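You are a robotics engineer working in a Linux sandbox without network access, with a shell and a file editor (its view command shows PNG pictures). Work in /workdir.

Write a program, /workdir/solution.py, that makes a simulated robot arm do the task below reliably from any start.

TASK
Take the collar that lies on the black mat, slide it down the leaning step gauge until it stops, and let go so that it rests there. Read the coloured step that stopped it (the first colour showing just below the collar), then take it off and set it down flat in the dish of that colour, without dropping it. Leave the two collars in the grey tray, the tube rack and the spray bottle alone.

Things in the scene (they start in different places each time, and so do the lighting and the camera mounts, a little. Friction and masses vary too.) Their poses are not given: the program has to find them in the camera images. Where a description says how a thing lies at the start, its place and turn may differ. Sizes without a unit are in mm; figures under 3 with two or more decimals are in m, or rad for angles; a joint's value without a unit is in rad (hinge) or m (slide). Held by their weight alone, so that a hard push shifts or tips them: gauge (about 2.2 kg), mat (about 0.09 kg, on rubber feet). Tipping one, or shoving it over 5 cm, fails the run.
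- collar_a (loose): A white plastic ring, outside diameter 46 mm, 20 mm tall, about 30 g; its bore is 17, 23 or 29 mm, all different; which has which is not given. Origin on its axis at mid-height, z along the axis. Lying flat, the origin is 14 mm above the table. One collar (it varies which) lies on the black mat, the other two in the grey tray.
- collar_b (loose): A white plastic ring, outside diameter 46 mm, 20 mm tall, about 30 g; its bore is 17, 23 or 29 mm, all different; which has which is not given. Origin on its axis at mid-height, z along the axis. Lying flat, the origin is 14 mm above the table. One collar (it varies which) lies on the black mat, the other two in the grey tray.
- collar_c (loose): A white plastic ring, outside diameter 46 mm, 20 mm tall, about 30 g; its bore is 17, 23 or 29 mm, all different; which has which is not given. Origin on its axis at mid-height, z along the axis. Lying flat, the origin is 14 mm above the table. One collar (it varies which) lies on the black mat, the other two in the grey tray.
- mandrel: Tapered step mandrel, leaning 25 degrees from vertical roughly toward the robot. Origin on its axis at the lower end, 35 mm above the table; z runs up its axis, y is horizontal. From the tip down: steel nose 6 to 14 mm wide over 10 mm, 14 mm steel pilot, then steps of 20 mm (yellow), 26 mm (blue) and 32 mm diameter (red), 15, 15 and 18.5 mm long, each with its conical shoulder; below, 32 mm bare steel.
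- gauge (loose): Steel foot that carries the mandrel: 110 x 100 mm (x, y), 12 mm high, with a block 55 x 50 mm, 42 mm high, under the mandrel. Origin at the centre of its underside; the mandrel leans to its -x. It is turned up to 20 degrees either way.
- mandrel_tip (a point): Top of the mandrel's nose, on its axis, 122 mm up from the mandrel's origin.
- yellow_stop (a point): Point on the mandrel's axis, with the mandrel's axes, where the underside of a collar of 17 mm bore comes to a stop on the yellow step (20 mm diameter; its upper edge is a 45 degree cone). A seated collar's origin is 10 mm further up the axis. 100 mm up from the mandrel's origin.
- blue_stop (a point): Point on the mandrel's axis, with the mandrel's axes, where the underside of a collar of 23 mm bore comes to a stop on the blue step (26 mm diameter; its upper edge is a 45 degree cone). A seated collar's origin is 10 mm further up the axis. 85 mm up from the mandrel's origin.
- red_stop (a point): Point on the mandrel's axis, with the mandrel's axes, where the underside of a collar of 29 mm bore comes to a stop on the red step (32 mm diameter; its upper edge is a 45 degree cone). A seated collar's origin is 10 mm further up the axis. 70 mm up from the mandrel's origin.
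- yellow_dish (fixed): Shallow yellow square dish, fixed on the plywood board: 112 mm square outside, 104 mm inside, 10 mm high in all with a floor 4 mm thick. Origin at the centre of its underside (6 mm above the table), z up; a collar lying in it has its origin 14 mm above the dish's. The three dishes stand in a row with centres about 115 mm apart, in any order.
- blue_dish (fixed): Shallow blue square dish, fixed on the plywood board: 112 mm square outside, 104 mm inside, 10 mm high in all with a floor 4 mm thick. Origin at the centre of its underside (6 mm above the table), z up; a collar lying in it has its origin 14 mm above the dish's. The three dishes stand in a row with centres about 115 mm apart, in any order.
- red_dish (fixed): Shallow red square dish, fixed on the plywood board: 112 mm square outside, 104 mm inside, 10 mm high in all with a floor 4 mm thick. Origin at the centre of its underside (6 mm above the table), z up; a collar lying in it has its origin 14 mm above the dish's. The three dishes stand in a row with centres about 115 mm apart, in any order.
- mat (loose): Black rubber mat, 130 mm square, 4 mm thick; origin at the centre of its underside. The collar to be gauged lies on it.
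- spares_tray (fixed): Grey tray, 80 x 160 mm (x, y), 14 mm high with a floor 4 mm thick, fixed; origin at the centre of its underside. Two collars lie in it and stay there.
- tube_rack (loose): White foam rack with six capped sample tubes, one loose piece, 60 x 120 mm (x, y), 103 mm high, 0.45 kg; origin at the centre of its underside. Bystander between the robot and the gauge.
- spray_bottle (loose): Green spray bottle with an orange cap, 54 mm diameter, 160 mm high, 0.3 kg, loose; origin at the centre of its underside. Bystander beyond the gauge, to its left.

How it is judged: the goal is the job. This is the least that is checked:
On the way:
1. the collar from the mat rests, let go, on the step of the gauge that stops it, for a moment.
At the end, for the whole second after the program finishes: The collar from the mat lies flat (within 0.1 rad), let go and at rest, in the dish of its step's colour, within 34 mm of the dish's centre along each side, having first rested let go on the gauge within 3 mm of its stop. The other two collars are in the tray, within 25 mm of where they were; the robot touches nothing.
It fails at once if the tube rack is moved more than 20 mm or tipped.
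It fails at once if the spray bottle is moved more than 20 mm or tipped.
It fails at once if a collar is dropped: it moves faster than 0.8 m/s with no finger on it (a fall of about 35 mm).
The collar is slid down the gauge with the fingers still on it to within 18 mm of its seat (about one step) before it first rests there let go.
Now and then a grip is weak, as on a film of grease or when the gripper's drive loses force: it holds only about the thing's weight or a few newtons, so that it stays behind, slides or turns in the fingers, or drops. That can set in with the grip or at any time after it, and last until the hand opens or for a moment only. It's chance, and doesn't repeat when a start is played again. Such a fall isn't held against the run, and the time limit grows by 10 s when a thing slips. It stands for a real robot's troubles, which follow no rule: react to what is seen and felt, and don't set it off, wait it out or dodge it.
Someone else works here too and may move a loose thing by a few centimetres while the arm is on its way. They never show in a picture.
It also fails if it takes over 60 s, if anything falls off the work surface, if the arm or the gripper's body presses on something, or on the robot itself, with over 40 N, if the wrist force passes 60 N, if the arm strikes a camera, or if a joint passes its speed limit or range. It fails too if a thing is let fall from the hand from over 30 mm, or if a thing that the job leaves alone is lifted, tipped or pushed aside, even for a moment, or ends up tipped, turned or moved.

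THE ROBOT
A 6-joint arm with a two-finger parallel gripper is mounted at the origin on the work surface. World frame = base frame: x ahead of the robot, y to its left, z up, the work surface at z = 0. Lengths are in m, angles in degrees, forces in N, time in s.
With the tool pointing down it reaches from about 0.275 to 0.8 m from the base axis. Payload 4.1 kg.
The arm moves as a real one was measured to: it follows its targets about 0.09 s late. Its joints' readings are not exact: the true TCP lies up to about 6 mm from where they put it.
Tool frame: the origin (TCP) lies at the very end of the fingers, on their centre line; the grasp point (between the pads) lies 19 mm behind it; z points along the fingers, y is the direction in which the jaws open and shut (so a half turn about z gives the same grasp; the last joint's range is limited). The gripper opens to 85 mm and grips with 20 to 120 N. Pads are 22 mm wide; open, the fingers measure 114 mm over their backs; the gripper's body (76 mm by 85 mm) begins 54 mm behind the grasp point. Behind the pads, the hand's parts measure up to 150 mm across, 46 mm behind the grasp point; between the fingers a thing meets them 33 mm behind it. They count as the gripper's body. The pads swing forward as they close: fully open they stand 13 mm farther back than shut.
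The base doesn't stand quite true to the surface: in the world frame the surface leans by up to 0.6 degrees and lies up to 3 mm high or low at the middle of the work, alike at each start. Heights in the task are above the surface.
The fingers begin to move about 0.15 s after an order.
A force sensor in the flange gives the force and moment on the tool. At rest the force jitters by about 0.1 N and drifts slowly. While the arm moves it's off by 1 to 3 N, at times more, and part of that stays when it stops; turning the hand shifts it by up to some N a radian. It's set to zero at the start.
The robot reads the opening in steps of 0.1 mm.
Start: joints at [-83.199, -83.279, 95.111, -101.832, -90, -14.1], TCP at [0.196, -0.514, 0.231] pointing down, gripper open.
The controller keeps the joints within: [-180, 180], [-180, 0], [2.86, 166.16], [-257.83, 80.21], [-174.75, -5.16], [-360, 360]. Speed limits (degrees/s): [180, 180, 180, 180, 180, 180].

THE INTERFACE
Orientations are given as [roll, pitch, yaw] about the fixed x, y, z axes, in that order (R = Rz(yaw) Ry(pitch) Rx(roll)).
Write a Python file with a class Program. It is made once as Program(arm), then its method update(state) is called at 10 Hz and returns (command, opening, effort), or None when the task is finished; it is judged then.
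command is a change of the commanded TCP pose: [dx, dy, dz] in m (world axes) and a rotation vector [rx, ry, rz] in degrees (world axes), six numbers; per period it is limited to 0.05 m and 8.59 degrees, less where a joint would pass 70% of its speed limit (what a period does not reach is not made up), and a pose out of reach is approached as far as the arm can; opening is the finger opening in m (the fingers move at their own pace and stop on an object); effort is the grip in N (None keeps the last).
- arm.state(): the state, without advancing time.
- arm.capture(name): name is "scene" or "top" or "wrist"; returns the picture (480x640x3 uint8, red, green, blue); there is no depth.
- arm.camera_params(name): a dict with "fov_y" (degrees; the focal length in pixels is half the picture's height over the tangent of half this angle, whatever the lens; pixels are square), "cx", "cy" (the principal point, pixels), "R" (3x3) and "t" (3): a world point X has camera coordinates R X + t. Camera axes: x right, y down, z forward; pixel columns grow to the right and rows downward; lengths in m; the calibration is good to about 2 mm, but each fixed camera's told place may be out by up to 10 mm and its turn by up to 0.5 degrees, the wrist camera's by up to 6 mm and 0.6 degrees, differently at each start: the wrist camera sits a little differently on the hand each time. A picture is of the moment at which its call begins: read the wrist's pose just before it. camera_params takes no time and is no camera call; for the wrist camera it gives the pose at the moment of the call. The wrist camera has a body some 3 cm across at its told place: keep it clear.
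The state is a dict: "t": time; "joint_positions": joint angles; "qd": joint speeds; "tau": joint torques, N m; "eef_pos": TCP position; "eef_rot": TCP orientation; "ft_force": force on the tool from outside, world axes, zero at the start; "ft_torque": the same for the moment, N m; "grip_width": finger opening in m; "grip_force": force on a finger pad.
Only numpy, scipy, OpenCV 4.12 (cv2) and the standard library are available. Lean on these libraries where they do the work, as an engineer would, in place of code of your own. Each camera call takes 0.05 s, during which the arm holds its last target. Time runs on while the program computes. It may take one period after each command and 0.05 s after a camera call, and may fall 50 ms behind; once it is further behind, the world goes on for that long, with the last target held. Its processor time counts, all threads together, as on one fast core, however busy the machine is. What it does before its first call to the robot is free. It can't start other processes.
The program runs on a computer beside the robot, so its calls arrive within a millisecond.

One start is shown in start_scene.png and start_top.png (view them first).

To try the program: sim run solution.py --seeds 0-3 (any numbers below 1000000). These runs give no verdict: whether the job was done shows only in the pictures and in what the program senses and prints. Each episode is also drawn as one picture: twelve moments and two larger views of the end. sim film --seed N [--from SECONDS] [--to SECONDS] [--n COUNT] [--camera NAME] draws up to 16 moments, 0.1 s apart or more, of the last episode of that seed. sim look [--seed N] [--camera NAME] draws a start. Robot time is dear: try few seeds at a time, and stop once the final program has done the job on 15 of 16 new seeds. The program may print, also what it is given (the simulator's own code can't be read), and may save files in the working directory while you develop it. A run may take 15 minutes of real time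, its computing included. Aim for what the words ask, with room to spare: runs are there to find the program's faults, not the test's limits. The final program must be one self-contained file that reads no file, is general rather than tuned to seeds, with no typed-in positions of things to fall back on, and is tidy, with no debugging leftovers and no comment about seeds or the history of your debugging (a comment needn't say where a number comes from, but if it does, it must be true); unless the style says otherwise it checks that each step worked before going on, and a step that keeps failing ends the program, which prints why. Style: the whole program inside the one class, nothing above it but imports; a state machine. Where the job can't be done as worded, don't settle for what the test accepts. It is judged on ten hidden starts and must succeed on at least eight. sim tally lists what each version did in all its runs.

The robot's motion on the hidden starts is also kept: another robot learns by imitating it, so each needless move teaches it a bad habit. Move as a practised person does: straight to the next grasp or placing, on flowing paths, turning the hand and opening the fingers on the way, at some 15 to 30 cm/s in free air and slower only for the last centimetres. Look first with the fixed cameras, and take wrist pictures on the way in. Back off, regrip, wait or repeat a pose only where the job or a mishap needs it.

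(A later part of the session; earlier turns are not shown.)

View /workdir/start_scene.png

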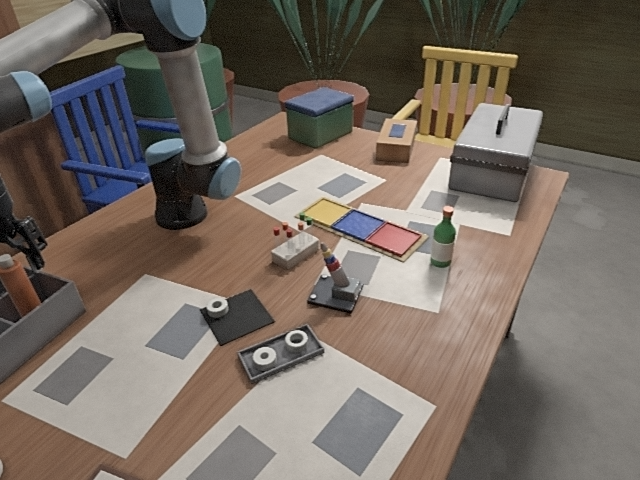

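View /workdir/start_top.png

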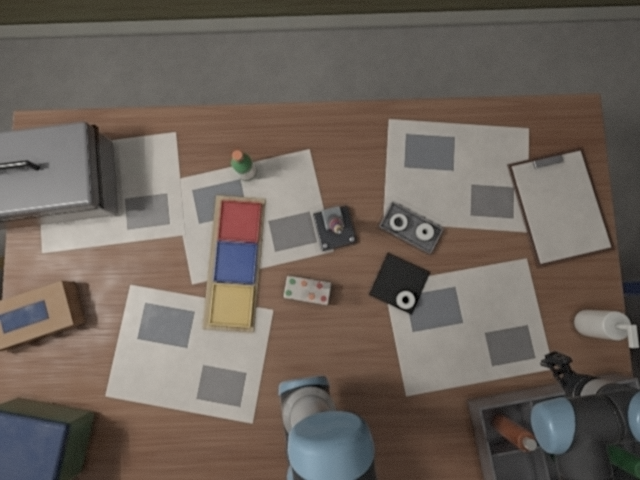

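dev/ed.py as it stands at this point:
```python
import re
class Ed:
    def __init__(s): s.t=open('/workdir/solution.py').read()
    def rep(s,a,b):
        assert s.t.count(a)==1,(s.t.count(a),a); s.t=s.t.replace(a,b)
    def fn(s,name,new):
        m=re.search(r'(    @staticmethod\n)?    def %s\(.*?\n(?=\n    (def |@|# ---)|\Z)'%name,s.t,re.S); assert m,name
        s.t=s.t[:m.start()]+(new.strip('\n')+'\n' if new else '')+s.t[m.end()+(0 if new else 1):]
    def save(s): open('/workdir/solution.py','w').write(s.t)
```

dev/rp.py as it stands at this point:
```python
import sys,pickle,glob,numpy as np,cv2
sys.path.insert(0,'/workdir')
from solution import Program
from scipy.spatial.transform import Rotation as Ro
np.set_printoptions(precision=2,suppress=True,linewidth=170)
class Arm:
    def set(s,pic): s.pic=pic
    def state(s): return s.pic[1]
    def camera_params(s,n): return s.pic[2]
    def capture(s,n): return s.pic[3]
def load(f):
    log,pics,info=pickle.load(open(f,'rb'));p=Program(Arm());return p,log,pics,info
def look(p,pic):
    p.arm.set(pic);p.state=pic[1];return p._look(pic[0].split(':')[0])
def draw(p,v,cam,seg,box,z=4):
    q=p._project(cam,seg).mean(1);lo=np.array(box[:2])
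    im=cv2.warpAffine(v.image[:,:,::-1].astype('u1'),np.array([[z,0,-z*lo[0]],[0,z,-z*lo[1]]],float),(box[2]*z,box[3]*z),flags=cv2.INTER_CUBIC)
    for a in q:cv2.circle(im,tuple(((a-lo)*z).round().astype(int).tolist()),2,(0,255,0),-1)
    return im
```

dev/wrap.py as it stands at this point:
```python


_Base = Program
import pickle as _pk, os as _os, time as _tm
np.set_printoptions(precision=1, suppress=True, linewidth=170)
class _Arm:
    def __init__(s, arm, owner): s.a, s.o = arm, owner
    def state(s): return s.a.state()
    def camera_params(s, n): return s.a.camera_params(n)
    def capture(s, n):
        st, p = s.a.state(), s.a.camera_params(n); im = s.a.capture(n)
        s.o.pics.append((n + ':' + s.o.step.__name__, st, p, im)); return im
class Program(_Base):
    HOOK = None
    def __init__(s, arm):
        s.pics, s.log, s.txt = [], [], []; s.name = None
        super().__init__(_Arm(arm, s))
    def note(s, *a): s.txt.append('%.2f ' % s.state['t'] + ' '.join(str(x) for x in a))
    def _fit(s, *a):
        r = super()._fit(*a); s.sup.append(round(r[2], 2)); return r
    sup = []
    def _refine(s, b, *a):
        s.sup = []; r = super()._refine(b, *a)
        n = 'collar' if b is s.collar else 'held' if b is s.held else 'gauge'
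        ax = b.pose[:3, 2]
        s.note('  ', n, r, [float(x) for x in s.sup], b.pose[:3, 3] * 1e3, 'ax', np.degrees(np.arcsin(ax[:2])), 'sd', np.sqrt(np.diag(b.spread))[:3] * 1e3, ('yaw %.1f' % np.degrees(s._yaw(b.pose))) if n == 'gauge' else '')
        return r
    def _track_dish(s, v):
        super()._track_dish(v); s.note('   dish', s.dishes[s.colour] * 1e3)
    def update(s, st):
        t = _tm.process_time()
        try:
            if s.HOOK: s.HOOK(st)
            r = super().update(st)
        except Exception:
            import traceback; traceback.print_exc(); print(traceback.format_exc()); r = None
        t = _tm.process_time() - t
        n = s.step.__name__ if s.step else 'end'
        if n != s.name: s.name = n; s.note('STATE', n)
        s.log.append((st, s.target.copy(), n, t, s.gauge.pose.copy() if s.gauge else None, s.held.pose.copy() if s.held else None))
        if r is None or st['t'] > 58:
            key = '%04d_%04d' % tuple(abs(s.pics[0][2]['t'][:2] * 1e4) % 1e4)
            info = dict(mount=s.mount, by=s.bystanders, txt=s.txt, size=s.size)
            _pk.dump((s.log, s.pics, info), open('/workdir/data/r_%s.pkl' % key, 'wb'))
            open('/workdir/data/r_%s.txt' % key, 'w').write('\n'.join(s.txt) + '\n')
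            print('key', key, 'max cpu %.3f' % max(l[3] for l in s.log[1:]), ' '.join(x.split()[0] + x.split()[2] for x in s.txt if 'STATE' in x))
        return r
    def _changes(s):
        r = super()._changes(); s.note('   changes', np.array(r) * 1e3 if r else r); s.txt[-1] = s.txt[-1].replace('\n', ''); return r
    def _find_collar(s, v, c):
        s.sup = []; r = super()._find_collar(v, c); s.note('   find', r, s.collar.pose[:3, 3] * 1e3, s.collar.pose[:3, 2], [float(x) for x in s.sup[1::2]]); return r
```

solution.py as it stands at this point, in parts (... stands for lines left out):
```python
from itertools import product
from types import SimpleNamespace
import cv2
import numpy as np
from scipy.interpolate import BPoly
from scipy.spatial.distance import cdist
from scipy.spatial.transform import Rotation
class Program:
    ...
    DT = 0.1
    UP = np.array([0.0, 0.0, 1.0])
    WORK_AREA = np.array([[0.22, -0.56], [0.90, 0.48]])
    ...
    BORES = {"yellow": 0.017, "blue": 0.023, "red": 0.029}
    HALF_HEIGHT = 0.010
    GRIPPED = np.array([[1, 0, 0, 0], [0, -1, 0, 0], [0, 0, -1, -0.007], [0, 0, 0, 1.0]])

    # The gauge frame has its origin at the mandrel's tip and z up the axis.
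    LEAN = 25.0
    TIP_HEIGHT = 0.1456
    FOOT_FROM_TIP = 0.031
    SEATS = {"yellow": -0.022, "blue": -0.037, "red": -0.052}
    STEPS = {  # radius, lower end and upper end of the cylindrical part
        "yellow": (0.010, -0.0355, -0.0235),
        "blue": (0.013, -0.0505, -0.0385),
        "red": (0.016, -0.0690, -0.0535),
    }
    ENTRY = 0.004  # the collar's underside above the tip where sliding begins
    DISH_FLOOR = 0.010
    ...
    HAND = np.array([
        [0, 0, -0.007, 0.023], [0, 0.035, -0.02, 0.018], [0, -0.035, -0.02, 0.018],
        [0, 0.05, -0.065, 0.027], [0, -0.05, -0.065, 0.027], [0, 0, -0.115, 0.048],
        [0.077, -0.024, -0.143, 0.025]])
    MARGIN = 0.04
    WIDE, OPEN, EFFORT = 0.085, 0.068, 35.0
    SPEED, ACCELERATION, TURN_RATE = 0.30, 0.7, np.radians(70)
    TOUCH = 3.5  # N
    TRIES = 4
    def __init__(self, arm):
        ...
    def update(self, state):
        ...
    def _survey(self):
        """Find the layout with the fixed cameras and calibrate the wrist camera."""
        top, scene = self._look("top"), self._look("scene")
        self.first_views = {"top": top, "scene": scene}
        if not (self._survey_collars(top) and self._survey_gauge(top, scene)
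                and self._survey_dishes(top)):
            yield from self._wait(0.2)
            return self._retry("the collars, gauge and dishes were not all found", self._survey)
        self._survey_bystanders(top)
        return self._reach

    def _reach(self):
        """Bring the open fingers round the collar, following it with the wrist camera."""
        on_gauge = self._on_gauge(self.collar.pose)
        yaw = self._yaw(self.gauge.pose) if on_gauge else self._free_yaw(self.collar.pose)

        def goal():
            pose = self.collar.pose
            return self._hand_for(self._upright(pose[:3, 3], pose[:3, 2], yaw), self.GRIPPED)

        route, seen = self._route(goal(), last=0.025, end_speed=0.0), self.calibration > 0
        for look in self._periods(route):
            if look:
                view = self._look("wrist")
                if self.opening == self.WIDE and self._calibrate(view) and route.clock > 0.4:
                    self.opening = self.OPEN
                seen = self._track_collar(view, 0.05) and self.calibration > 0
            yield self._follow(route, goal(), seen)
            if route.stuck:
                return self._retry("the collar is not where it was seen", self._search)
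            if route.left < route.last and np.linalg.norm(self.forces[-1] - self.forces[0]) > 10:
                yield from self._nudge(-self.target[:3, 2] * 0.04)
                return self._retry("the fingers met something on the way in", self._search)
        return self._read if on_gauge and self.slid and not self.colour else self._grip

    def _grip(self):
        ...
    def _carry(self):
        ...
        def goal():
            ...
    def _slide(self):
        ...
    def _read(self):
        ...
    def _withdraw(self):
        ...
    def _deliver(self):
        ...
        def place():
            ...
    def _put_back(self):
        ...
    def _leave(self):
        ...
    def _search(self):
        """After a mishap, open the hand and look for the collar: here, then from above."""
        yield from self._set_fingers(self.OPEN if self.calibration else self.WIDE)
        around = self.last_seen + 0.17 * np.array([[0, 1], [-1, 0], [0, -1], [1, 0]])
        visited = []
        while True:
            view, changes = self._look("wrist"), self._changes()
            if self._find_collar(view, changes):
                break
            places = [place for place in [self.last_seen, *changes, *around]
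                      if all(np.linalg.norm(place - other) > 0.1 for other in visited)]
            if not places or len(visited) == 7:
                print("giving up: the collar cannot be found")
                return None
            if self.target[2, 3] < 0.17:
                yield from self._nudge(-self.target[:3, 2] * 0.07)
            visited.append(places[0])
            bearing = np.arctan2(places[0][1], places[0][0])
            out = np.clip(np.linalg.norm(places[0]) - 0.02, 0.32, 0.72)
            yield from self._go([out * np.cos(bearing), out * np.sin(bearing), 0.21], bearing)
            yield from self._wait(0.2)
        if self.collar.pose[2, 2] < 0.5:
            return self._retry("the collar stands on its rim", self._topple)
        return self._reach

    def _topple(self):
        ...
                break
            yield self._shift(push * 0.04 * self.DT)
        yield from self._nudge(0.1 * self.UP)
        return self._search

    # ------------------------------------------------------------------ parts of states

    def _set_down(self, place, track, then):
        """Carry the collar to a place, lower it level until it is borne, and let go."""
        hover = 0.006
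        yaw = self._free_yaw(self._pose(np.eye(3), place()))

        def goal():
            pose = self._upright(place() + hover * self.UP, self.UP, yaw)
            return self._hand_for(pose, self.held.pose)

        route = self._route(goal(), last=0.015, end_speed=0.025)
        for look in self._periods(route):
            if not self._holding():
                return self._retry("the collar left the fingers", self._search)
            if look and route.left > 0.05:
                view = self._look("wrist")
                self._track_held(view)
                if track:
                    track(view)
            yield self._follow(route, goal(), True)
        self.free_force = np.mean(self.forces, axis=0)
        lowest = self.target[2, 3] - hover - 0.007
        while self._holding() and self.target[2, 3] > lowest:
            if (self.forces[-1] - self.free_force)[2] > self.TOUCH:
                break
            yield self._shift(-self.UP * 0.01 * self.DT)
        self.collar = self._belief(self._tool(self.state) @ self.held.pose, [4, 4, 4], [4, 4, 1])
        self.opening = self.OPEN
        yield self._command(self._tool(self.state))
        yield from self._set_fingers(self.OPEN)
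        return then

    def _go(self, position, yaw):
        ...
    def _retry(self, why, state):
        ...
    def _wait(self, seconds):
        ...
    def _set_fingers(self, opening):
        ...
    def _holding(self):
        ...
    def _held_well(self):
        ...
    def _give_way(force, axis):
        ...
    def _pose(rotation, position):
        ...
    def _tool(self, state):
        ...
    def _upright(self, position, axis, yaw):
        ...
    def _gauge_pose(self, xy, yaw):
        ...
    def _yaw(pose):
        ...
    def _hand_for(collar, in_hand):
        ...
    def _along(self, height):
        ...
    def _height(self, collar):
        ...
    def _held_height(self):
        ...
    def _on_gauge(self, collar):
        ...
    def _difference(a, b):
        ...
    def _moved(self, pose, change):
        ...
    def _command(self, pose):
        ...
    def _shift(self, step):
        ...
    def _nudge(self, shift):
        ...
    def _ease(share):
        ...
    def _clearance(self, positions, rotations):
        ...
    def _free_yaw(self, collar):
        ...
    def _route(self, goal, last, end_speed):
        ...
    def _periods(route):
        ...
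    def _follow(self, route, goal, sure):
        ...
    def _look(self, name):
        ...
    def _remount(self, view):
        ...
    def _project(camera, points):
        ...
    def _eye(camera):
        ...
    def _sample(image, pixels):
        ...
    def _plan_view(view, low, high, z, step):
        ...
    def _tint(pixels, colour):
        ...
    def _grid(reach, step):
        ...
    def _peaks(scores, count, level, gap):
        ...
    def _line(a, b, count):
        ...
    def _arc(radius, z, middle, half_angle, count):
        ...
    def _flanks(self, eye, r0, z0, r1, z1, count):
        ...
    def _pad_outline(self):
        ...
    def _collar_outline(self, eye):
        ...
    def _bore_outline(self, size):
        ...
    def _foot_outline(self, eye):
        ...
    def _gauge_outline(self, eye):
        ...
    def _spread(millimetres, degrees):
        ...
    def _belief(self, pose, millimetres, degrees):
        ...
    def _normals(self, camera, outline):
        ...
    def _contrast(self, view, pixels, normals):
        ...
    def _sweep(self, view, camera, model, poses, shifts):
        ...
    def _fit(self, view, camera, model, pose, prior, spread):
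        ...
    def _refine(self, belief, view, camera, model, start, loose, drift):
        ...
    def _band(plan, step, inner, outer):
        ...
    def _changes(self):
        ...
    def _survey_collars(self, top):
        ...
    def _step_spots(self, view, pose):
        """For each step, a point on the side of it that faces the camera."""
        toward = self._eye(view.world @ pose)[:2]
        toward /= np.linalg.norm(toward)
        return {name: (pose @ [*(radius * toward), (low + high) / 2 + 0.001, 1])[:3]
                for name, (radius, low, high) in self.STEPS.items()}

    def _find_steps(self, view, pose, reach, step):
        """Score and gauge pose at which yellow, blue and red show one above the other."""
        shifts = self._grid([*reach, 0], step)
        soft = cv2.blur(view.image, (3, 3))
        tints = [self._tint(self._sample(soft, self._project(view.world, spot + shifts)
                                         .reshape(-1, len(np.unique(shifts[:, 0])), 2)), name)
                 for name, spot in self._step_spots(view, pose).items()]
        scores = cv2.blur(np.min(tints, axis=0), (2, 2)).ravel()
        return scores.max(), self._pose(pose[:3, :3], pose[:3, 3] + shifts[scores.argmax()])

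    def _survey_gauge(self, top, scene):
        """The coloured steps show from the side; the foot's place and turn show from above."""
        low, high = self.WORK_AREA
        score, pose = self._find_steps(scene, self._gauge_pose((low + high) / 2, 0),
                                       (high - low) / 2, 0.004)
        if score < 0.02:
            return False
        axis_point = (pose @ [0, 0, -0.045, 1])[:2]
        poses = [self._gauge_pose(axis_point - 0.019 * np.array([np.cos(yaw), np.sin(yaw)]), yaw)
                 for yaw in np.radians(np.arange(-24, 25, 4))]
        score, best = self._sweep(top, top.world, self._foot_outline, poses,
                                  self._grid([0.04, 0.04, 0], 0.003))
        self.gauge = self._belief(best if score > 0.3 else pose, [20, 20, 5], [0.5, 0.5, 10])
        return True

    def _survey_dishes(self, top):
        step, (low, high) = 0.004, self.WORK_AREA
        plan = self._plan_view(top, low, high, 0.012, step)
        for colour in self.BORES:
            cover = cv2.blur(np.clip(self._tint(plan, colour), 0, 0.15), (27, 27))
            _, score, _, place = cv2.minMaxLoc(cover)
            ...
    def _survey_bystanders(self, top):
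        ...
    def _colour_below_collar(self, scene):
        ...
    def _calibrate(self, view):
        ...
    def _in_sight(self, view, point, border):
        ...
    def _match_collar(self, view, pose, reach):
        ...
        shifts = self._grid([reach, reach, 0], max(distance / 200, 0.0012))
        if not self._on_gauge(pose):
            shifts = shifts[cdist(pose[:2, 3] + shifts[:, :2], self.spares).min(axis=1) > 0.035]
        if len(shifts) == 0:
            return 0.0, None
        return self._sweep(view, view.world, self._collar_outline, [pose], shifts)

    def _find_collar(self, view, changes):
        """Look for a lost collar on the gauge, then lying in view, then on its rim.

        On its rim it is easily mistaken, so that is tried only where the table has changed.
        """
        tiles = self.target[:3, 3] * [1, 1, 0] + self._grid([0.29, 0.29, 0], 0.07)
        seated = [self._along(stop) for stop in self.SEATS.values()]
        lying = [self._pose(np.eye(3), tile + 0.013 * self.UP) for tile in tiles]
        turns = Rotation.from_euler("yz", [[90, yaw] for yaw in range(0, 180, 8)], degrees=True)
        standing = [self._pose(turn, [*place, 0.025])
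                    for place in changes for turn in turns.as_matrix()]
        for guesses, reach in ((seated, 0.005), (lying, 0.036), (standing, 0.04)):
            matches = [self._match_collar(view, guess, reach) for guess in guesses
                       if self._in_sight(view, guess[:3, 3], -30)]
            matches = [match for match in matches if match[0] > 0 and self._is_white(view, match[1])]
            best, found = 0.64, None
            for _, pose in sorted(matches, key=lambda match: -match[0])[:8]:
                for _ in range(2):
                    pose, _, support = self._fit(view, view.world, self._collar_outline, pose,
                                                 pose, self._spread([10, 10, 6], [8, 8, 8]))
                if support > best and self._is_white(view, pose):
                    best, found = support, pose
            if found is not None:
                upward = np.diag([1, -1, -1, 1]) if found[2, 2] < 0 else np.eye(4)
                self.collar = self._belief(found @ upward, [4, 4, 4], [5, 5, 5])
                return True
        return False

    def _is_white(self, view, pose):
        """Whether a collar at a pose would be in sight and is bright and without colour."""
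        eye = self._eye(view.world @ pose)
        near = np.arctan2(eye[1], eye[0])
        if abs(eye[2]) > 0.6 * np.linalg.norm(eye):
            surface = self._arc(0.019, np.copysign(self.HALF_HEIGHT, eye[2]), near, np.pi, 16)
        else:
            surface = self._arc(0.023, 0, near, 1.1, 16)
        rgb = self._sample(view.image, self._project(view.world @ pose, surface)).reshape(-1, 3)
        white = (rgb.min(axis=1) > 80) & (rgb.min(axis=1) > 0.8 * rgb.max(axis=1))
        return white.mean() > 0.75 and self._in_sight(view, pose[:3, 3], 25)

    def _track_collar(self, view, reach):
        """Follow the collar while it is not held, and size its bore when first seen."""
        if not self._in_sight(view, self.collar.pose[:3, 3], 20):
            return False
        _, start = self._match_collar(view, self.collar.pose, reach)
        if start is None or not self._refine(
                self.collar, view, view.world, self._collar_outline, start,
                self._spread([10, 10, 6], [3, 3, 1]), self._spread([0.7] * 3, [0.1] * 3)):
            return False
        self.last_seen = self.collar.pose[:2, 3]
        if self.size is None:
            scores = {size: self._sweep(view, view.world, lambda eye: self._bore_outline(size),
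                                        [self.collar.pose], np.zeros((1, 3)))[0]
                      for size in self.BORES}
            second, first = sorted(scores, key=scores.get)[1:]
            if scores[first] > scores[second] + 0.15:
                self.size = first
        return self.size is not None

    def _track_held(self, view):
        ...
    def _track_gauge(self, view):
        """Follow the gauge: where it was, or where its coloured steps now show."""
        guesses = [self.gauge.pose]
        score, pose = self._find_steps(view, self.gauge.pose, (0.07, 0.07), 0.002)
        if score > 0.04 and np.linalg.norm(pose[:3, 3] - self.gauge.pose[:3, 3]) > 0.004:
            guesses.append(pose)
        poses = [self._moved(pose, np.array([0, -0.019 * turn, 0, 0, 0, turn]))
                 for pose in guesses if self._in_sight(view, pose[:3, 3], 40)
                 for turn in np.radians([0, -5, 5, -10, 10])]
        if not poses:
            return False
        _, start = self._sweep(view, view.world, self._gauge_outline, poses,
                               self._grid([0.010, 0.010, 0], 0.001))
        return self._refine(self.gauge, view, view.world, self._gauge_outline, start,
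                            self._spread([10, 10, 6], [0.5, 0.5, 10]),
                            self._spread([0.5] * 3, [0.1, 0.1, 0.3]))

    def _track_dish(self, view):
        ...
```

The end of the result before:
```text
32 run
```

```bash
cd /workdir; python3 - <<'E'
import sys;sys.path.insert(0,'dev')
from ed import Ed
e=Ed()
e.fn('_reach','''
    def _reach(self):
        """Bring the open fingers round the collar."""
        on_gauge = self._on_gauge(self.collar.pose)
        yaw = self._yaw(self.gauge.pose) if on_gauge else self._free_yaw(self.collar.pose)

        def goal():
            pose = self.collar.pose
            return self._hand_for(self._upright(pose[:3, 3], pose[:3, 2], yaw), self.GRIPPED)

        trouble = yield from self._approach(goal)
        if trouble:
            return self._retry(trouble, self._search)
        return self._read if on_gauge and self.slid and not self.colour else self._grip
''')
e.fn('_topple','''
    def _lay_down(self):
        """Take a collar that stands on its rim, tip it well past its balance and let it lie."""
        def hand(side, lean):
            centre, axis = self.collar.pose[:3, 3], self.collar.pose[:3, 2] * side
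            level = self._upright(centre, self.UP, np.arctan2(axis[1], axis[0]))
            tilt = self._pose(Rotation.from_euler("y", lean, degrees=True).as_matrix(), np.zeros(3))
            return self._hand_for(level @ tilt, self.GRIPPED)

        def merit(side, first, last):
            poses = np.array([hand(side, first), hand(side, last)])
            room = min(self._clearance(poses[:, :3, 3], poses[:, :3, :3]).min(), self.MARGIN)
            return 100 * room + poses[0, :3, 0] @ self.target[:3, 0] - abs(first + last) / 100

        leans = [(-22, 22), (22, -22), (0, 44), (0, -44)]
        side, first, last = max(((side, *pair) for side in (1, -1) for pair in leans),
                                key=lambda choice: merit(*choice))
        trouble = yield from self._approach(lambda: hand(side, first))
        if trouble:
            return self._retry(trouble, self._search)
        yield from self._set_fingers(0.0)
        if self._holding():
            for share in self._ease(np.linspace(0.1, 1, 10)):
                pose = hand(side, first + share * (last - first))
                pose[2, 3] += min(0.02 * share, 0.004)
                yield self._command(pose)
        yield from self._set_fingers(self.OPEN)
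        yield from self._nudge(-self.target[:3, 2] * 0.05)
        return self._search
''')
e.rep("self._topple)","self._lay_down)")
e.rep('''    def _set_down(self''','''    def _approach(self, goal):
        """Move to a grasp, following the collar with the wrist camera; returns any trouble."""
        route, seen = self._route(goal(), last=0.025, end_speed=0.0), self.calibration > 0
        for look in self._periods(route):
            if look:
                view = self._look("wrist")
                if self.opening == self.WIDE and self._calibrate(view) and route.clock > 0.4:
                    self.opening = self.OPEN
                seen = self._track_collar(view, 0.05) and self.calibration > 0
            yield self._follow(route, goal(), seen)
            if route.stuck:
                return "the collar is not where it was seen"
            if route.left < route.last and np.linalg.norm(self.forces[-1] - self.forces[0]) > 10:
                yield from self._nudge(-self.target[:3, 2] * 0.04)
                return "the fingers met something on the way in"
        return None

    def _set_down(self''')
e.fn('_go','')
e.rep('''            yield from self._go([out * np.cos(bearing), out * np.sin(bearing), 0.21], bearing)
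''','''            above = self._upright([out * np.cos(bearing), out * np.sin(bearing), 0.2], self.UP, bearing)
            route = self._route(self._hand_for(above, self.GRIPPED), last=0.001, end_speed=0.0)
            for _ in self._periods(route):
                yield self._follow(route, route.goal, True)
''')
e.rep("if self._find_collar(view, changes):","if self._find_collar(view, [self.last_seen, *changes]):")
e.rep("def _find_collar(self, view, changes)","def _find_collar(self, view, places)")
e.rep("for place in changes for turn","for place in places for turn")
e.rep("tried only where the table has changed.","tried only at the likely places.")
e.rep('''        for guesses, reach in ((seated, 0.005), (lying, 0.036), (standing, 0.04)):''','''        for guesses, reach, best in ((seated, 0.005, 0.7), (lying, 0.036, 0.7), (standing, 0.04, 0.66)):''')
e.rep("best, found = 0.64, None","found = None")
e.rep("seated = [self._along(stop) for stop in self.SEATS.values()]","near_gauge = np.linalg.norm(self.last_seen - self.gauge.pose[:2, 3]) < 0.12\n        seated = [self._along(stop) for stop in self.SEATS.values() if near_gauge]")
e.rep("rgb.min(axis=1) > 0.8 * rgb","rgb.min(axis=1) > 0.84 * rgb")
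e.rep("self._spread([10, 10, 6], [3, 3, 1]), self._spread([0.7] * 3, [0.1] * 3)","self._spread([10, 10, 6], [3] * 3), self._spread([0.7] * 3, [0.1] * 3)")
e.fn('_find_steps','''
    def _find_steps(self, view, pose, reach, step, count):
        """Gauge poses near a pose at which yellow, blue and red show one above the other."""
        shifts = self._grid([*reach, 0], step).reshape(2 * int(reach[1] / step) + 1, -1, 3)
        soft = cv2.blur(view.image, (3, 3))
        tints = [self._tint(self._sample(soft, self._project(view.world, spot + shifts)), name)
                 for name, spot in self._step_spots(view, pose).items()]
        peaks = self._peaks(cv2.blur(np.min(tints, axis=0), (2, 2)), count, 0.0, 12)
        return [self._pose(pose[:3, :3], pose[:3, 3] + shifts[peak[::-1]]) for peak in peaks]
''')
e.fn('_survey_gauge','''
    def _survey_gauge(self, top, scene):
        """The coloured steps show from the side; the foot's place and turn show from above."""
        low, high = self.WORK_AREA
        middle = self._gauge_pose((low + high) / 2, 0)
        for guess in self._find_steps(scene, middle, (high - low) / 2, 0.004, 4):
            blue = guess[:2, 3] + [self.STEPS_FROM_TIP, 0]
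            poses = [self._gauge_pose(blue - self.STEPS_FROM_TIP * np.array([np.cos(a), np.sin(a)]), a)
                     for a in np.radians(np.arange(-24, 25, 4))]
            score, pose = self._sweep(top, top.world, self._foot_outline, poses,
                                      self._grid([0.04, 0.04, 0], 0.003))
            if score > 0.4:
                self.gauge = self._belief(pose, [20, 20, 5], [0.5, 0.5, 10])
                return True
        return False
''')
e.rep("    FOOT_FROM_TIP = 0.031\n","    FOOT_FROM_TIP, STEPS_FROM_TIP = 0.031, 0.019  # level distances to their middles\n")
e.rep('''        guesses = [self.gauge.pose]
        score, pose = self._find_steps(view, self.gauge.pose, (0.07, 0.07), 0.002)
        if score > 0.04 and np.linalg.norm(pose[:3, 3] - self.gauge.pose[:3, 3]) > 0.004:
            guesses.append(pose)
        poses = [self._moved(pose, np.array([0, -0.019 * turn, 0, 0, 0, turn]))''','''        guesses = [self.gauge.pose, *self._find_steps(view, self.gauge.pose, (0.07, 0.07), 0.002, 1)]
        poses = [self._moved(pose, np.array([0, -self.STEPS_FROM_TIP * turn, 0, 0, 0, turn]))''')
e.save()
s=open('dev/wrap.py').read()
s=s.replace("_pk.dump((s.log, s.pics, info)","_pk.dump((s.log, s.pics[:70], info)")
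open('dev/wrap.py','w').write(s)
E
cat > dev/t14.py <<'E'
from rp import *
import time
A=[]
for f in sorted(glob.glob('data/s?_*.pkl')):
    d=pickle.load(open(f,'rb'));A.append([(n,d['st'],d[n+'_p'],d[n]) for n in('top','scene','wrist')])
for k in('0293_5604','0375_5567','0209_5493','0408_5477','0279_5359'):A.append(pickle.load(open('data/r_%s.pkl'%k,'rb'))[1][:3])
ims=[]
for i,a in enumerate(A):
    p=Program(Arm());t,s,w=[look(p,x) for x in a];S=[]
    def sw(*x):
        r=Program._sweep(p,*x);S.append(round(float(r[0]),2));return r
    p._sweep=sw;P=[]
    def pk(sc,c,l,g):
        sc0=sc.copy();r=Program._peaks(sc,c,l,g);P.append([round(float(sc0[q[::-1]]),3) for q in r]);return r
    p._peaks=pk
    ok=p._survey_collars(t),p._survey_gauge(t,s),p._survey_dishes(t);p._survey_bystanders(t);p._calibrate(w)
    lo,hi=p.WORK_AREA;oth=[]
    for g in Program._find_steps(p,s,p._gauge_pose((lo+hi)/2,0),(hi-lo)/2,.004,4)[1:]:
        oth.append(round(float(Program._sweep(p,t,t.world,p._foot_outline,[p._gauge_pose(g[:2,3],y) for y in np.radians(np.arange(-24,25,4))],p._grid([.04,.04,0],.003))[0]),2))
    print(i,all(ok),S[:-1],oth,np.array(P[0]).round(),P[1][:2],len(p.bystanders),'cal %.2f'%p.calibration,(p.mount[:3,3]*1e3).round(1))
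    im=a[0][3][:,:,::-1].copy();pt=lambda X,c,r=2:cv2.circle(im,tuple(p._project(t.world,np.array(X)).round().astype(int).tolist()),r,c,1)
    if all(ok):
        pt(p.collar.pose[:3,3],(0,255,0),14)
        for q in p._foot_outline(p._eye(t.world@p.gauge.pose)).mean(1):pt((p.gauge.pose@[*q,1])[:3],(0,255,0),1)
        for c in p.dishes.values():pt([*c,.012],(255,255,255),5)
        for b in p.bystanders:pt([*b[:2],.1],(255,0,255),6)
    ims.append(im[125:365,170:490])
while len(ims)%7:ims.append(ims[0]*0)
cv2.imwrite('dev/w.png',np.vstack([np.hstack(ims[i:i+7]) for i in range(0,len(ims),7)]))
E
python3 dev/t14.py
```

View /workdir/dev/w.png

```text
0 True [0.68] [0.39, 0.53, 0.43] [131.  89.  86.] [0.061, 0.009] 5 cal 0.90 [-2.5  2.1 -5.9]
1 True [0.66] [0.28, 0.4, 0.53] [111.  90.  89.] [0.091, 0.005] 5 cal 0.87 [-1.8 -3.8 -5. ]
2 True [0.68] [0.32, 0.35, 0.43] [138.  96.  78.] [0.082, 0.007] 5 cal 0.88 [-0.   0.2 -5.1]
3 True [0.71] [0.51, 0.36, 0.5] [135. 101.  93.] [0.094, 0.002] 5 cal 0.80 [ 3.8  1.5 -0.4]
4 True [0.65] [0.41, 0.37, 0.36] [100.  89.  88.] [0.098, 0.008] 5 cal 0.86 [-4.   1.  -3.6]
5 True [0.71] [0.52, 0.48, 0.33] [135.  91.  88.] [0.066, 0.003] 5 cal 0.86 [0.8 0.  2. ]
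6 True [0.71] [0.49, 0.39, 0.44] [136. 100.  96.] [0.07, 0.001] 5 cal 0.87 [ 0.6 -1.5 -5.5]
7 True [0.61] [0.44, 0.54, 0.52] [123.  86.  77.] [0.052, 0.01] 5 cal 0.92 [ 0.5  2.  -8.2]
8 True [0.75] [0.33, 0.34, 0.48] [132.  83.  80.] [0.036, 0.003] 5 cal 0.90 [-1.  -1.9 -5.4]
9 True [0.68] [0.36, 0.36, 0.45] [112.  81.  78.] [0.077, 0.008] 5 cal 0.89 [ 0.6  2.6 -5.9]
10 True [0.62] [0.44, 0.39, 0.37] [134.  91.  90.] [0.115, 0.015] 5 cal 0.74 [-4.8  1.7 -1.7]
11 True [0.68] [0.32, 0.34, 0.3] [128.  87.  82.] [0.047, 0.008] 5 cal 0.89 [-3.  -3.6 -1.2]
12 True [0.55] [0.3, 0.32, 0.29] [113.  72.  64.] [0.077, 0.013] 5 cal 0.89 [ 5.1 -3.1 -2.5]
13 True [0.71] [0.48, 0.48, 0.36] [130. 104.  99.] [0.094, 0.002] 5 cal 0.89 [ 1.6  3.4 -5.2]
14 True [0.71] [0.36, 0.46, 0.33] [122.  77.  76.] [0.061, 0.016] 5 cal 0.80 [ 1.   5.1 -3.4]
15 True [0.65] [0.37, 0.36] [120.  86.  85.] [0.065, 0.006] 5 cal 0.87 [-1.4 -1.6 -1.4]
16 True [0.63] [0.45, 0.47, 0.39] [144.  88.  85.] [0.103, 0.01] 5 cal 0.85 [-3.8 -0.5 -1. ]
17 True [0.64] [] [123.  95.  92.] [0.061] 5 cal 0.92 [2.6 0.2 1.2]
18 True [0.59] [0.37, 0.37, 0.32] [112.  82.  77.] [0.1, 0.016] 5 cal 0.88 [ 4.2  3.7 -6. ]
19 True [0.72] [0.6, 0.37, 0.43] [123.  92.  85.] [0.107, 0.008] 5 cal 0.79 [-3.7  0.2 -1.1]
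20 True [0.7] [0.42, 0.31, 0.45] [119.  92.  91.] [0.08, 0.004] 5 cal 0.94 [ 5.7  0.5 -4.2]
21 True [0.74] [0.4, 0.42, 0.41] [130.  89.  85.] [0.102, 0.002] 5 cal 0.86 [-2.   2.7 -3.8]
22 True [0.71] [0.46, 0.29, 0.45] [137.  91.  89.] [0.095, 0.002] 5 cal 0.86 [-0.1 -0.6 -6.5]
23 True [0.73] [0.42] [146.  97.  94.] [0.088, 0.0] 5 cal 0.89 [-5.2  1.5 -6.9]
24 True [0.67] [0.35, 0.42] [134.  89.  82.] [0.038, 0.005] 5 cal 0.90 [-1.9  5.2 -3.5]
25 True [0.61] [0.4, 0.49, 0.44] [104.  78.  77.] [0.082, 0.009] 5 cal 0.88 [ 1.2 -2.8 -2.2]
26 True [0.68] [0.41, 0.4, 0.65] [115.  80.  79.] [0.107, 0.007] 5 cal 0.86 [ 2.  -2.3 -1.1]
27 True [0.69] [0.34, 0.34, 0.47] [137.  98.  98.] [0.075, 0.003] 5 cal 0.90 [-1.9 -2.3 -1.9]
28 True [0.75] [0.42, 0.39, 0.33] [136.  93.  89.] [0.087, 0.002] 5 cal 0.86 [ 1.7  5.4 -4.1]
29 True [0.67] [0.57, 0.39, 0.4] [131.  79.  77.] [0.046, 0.007] 5 cal 0.92 [-0.6 -2.  -3.8]
30 True [0.66] [0.35, 0.31, 0.33] [140.  93.  90.] [0.104, 0.001] 5 cal 0.88 [-2.2 -1.4 -5.7]
31 True [0.75] [0.4, 0.41, 0.47] [128.  93.  93.] [0.086, 0.008] 5 cal 0.88 [ 4.5  3.4 -3.4]
32 True [0.7] [0.31, 0.32, 0.49] [127.  94.  94.] [0.069, 0.015] 5 cal 0.92 [ 2.6 -0.1  2.3]
33 True [0.65] [0.27, 0.42, 0.24] [106.  78.  76.] [0.085, 0.005] 5 cal 0.87 [-1.5  1.1 -0.6]
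34 True [0.72] [0.38, 0.26, 0.33] [123.  89.  86.] [0.082, 0.01] 5 cal 0.88 [-2.7  0.2 -7.2]
35 True [0.59] [0.38, 0.4, 0.63] [128.  88.  76.] [0.082, 0.004] 5 cal 0.82 [ 0.8  2.3 -4.3]
36 True [0.64] [0.37, 0.4, 0.37] [110.  97.  96.] [0.086, 0.009] 5 cal 0.86 [-1.1  1.1 -4.7]
37 True [0.66] [0.33, 0.46, 0.42] [142.  91.  81.] [0.086, 0.004] 5 cal 0.92 [ 0.6  1.6 -1.9]
38 True [0.65] [0.41, 0.43, 0.56] [114.  79.  77.] [0.105, 0.019] 5 cal 0.92 [ 2.8 -0.8  1.1]
39 True [0.71] [0.48, 0.33, 0.28] [132.  91.  85.] [0.059, 0.009] 5 cal 0.86 [ 0.2 -2.1 -0.5]
40 True [0.66] [0.39, 0.42, 0.6] [137.  96.  88.] [0.098, 0.006] 5 cal 0.92 [ 0.9  0.9 -5.7]
41 True [0.59] [0.46, 0.61, 0.31] [134.  94.  90.] [0.105, 0.007] 5 cal 0.89 [-1.5  0.1 -0.8]
42 True [0.77] [0.41, 0.52, 0.3] [141.  93.  93.] [0.091, 0.003] 5 cal 0.79 [-2.8  0.3 -4.6]
43 True [0.57] [0.48, 0.46, 0.35] [110.  78.  75.] [0.1, 0.007] 5 cal 0.92 [-3.3 -0.4 -4.8]
Traceback (most recent call last):
  File "/workdir/dev/t14.py", line 16, in <module>
    ok=p._survey_collars(t),p._survey_gauge(t,s),p._survey_dishes(t);p._survey_bystanders(t);p._calibrate(w)
                                                                                             ~~~~~~~~~~~~^^^
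  File "/workdir/solution.py", line 935, in _calibrate
    _, start = self._sweep(view, view.told, lambda eye: outline, [np.eye(4)],
                                 ^^^^^^^^^
AttributeError: 'types.SimpleNamespace' object has no attribute 'told'. Did you mean: 'world'?
```

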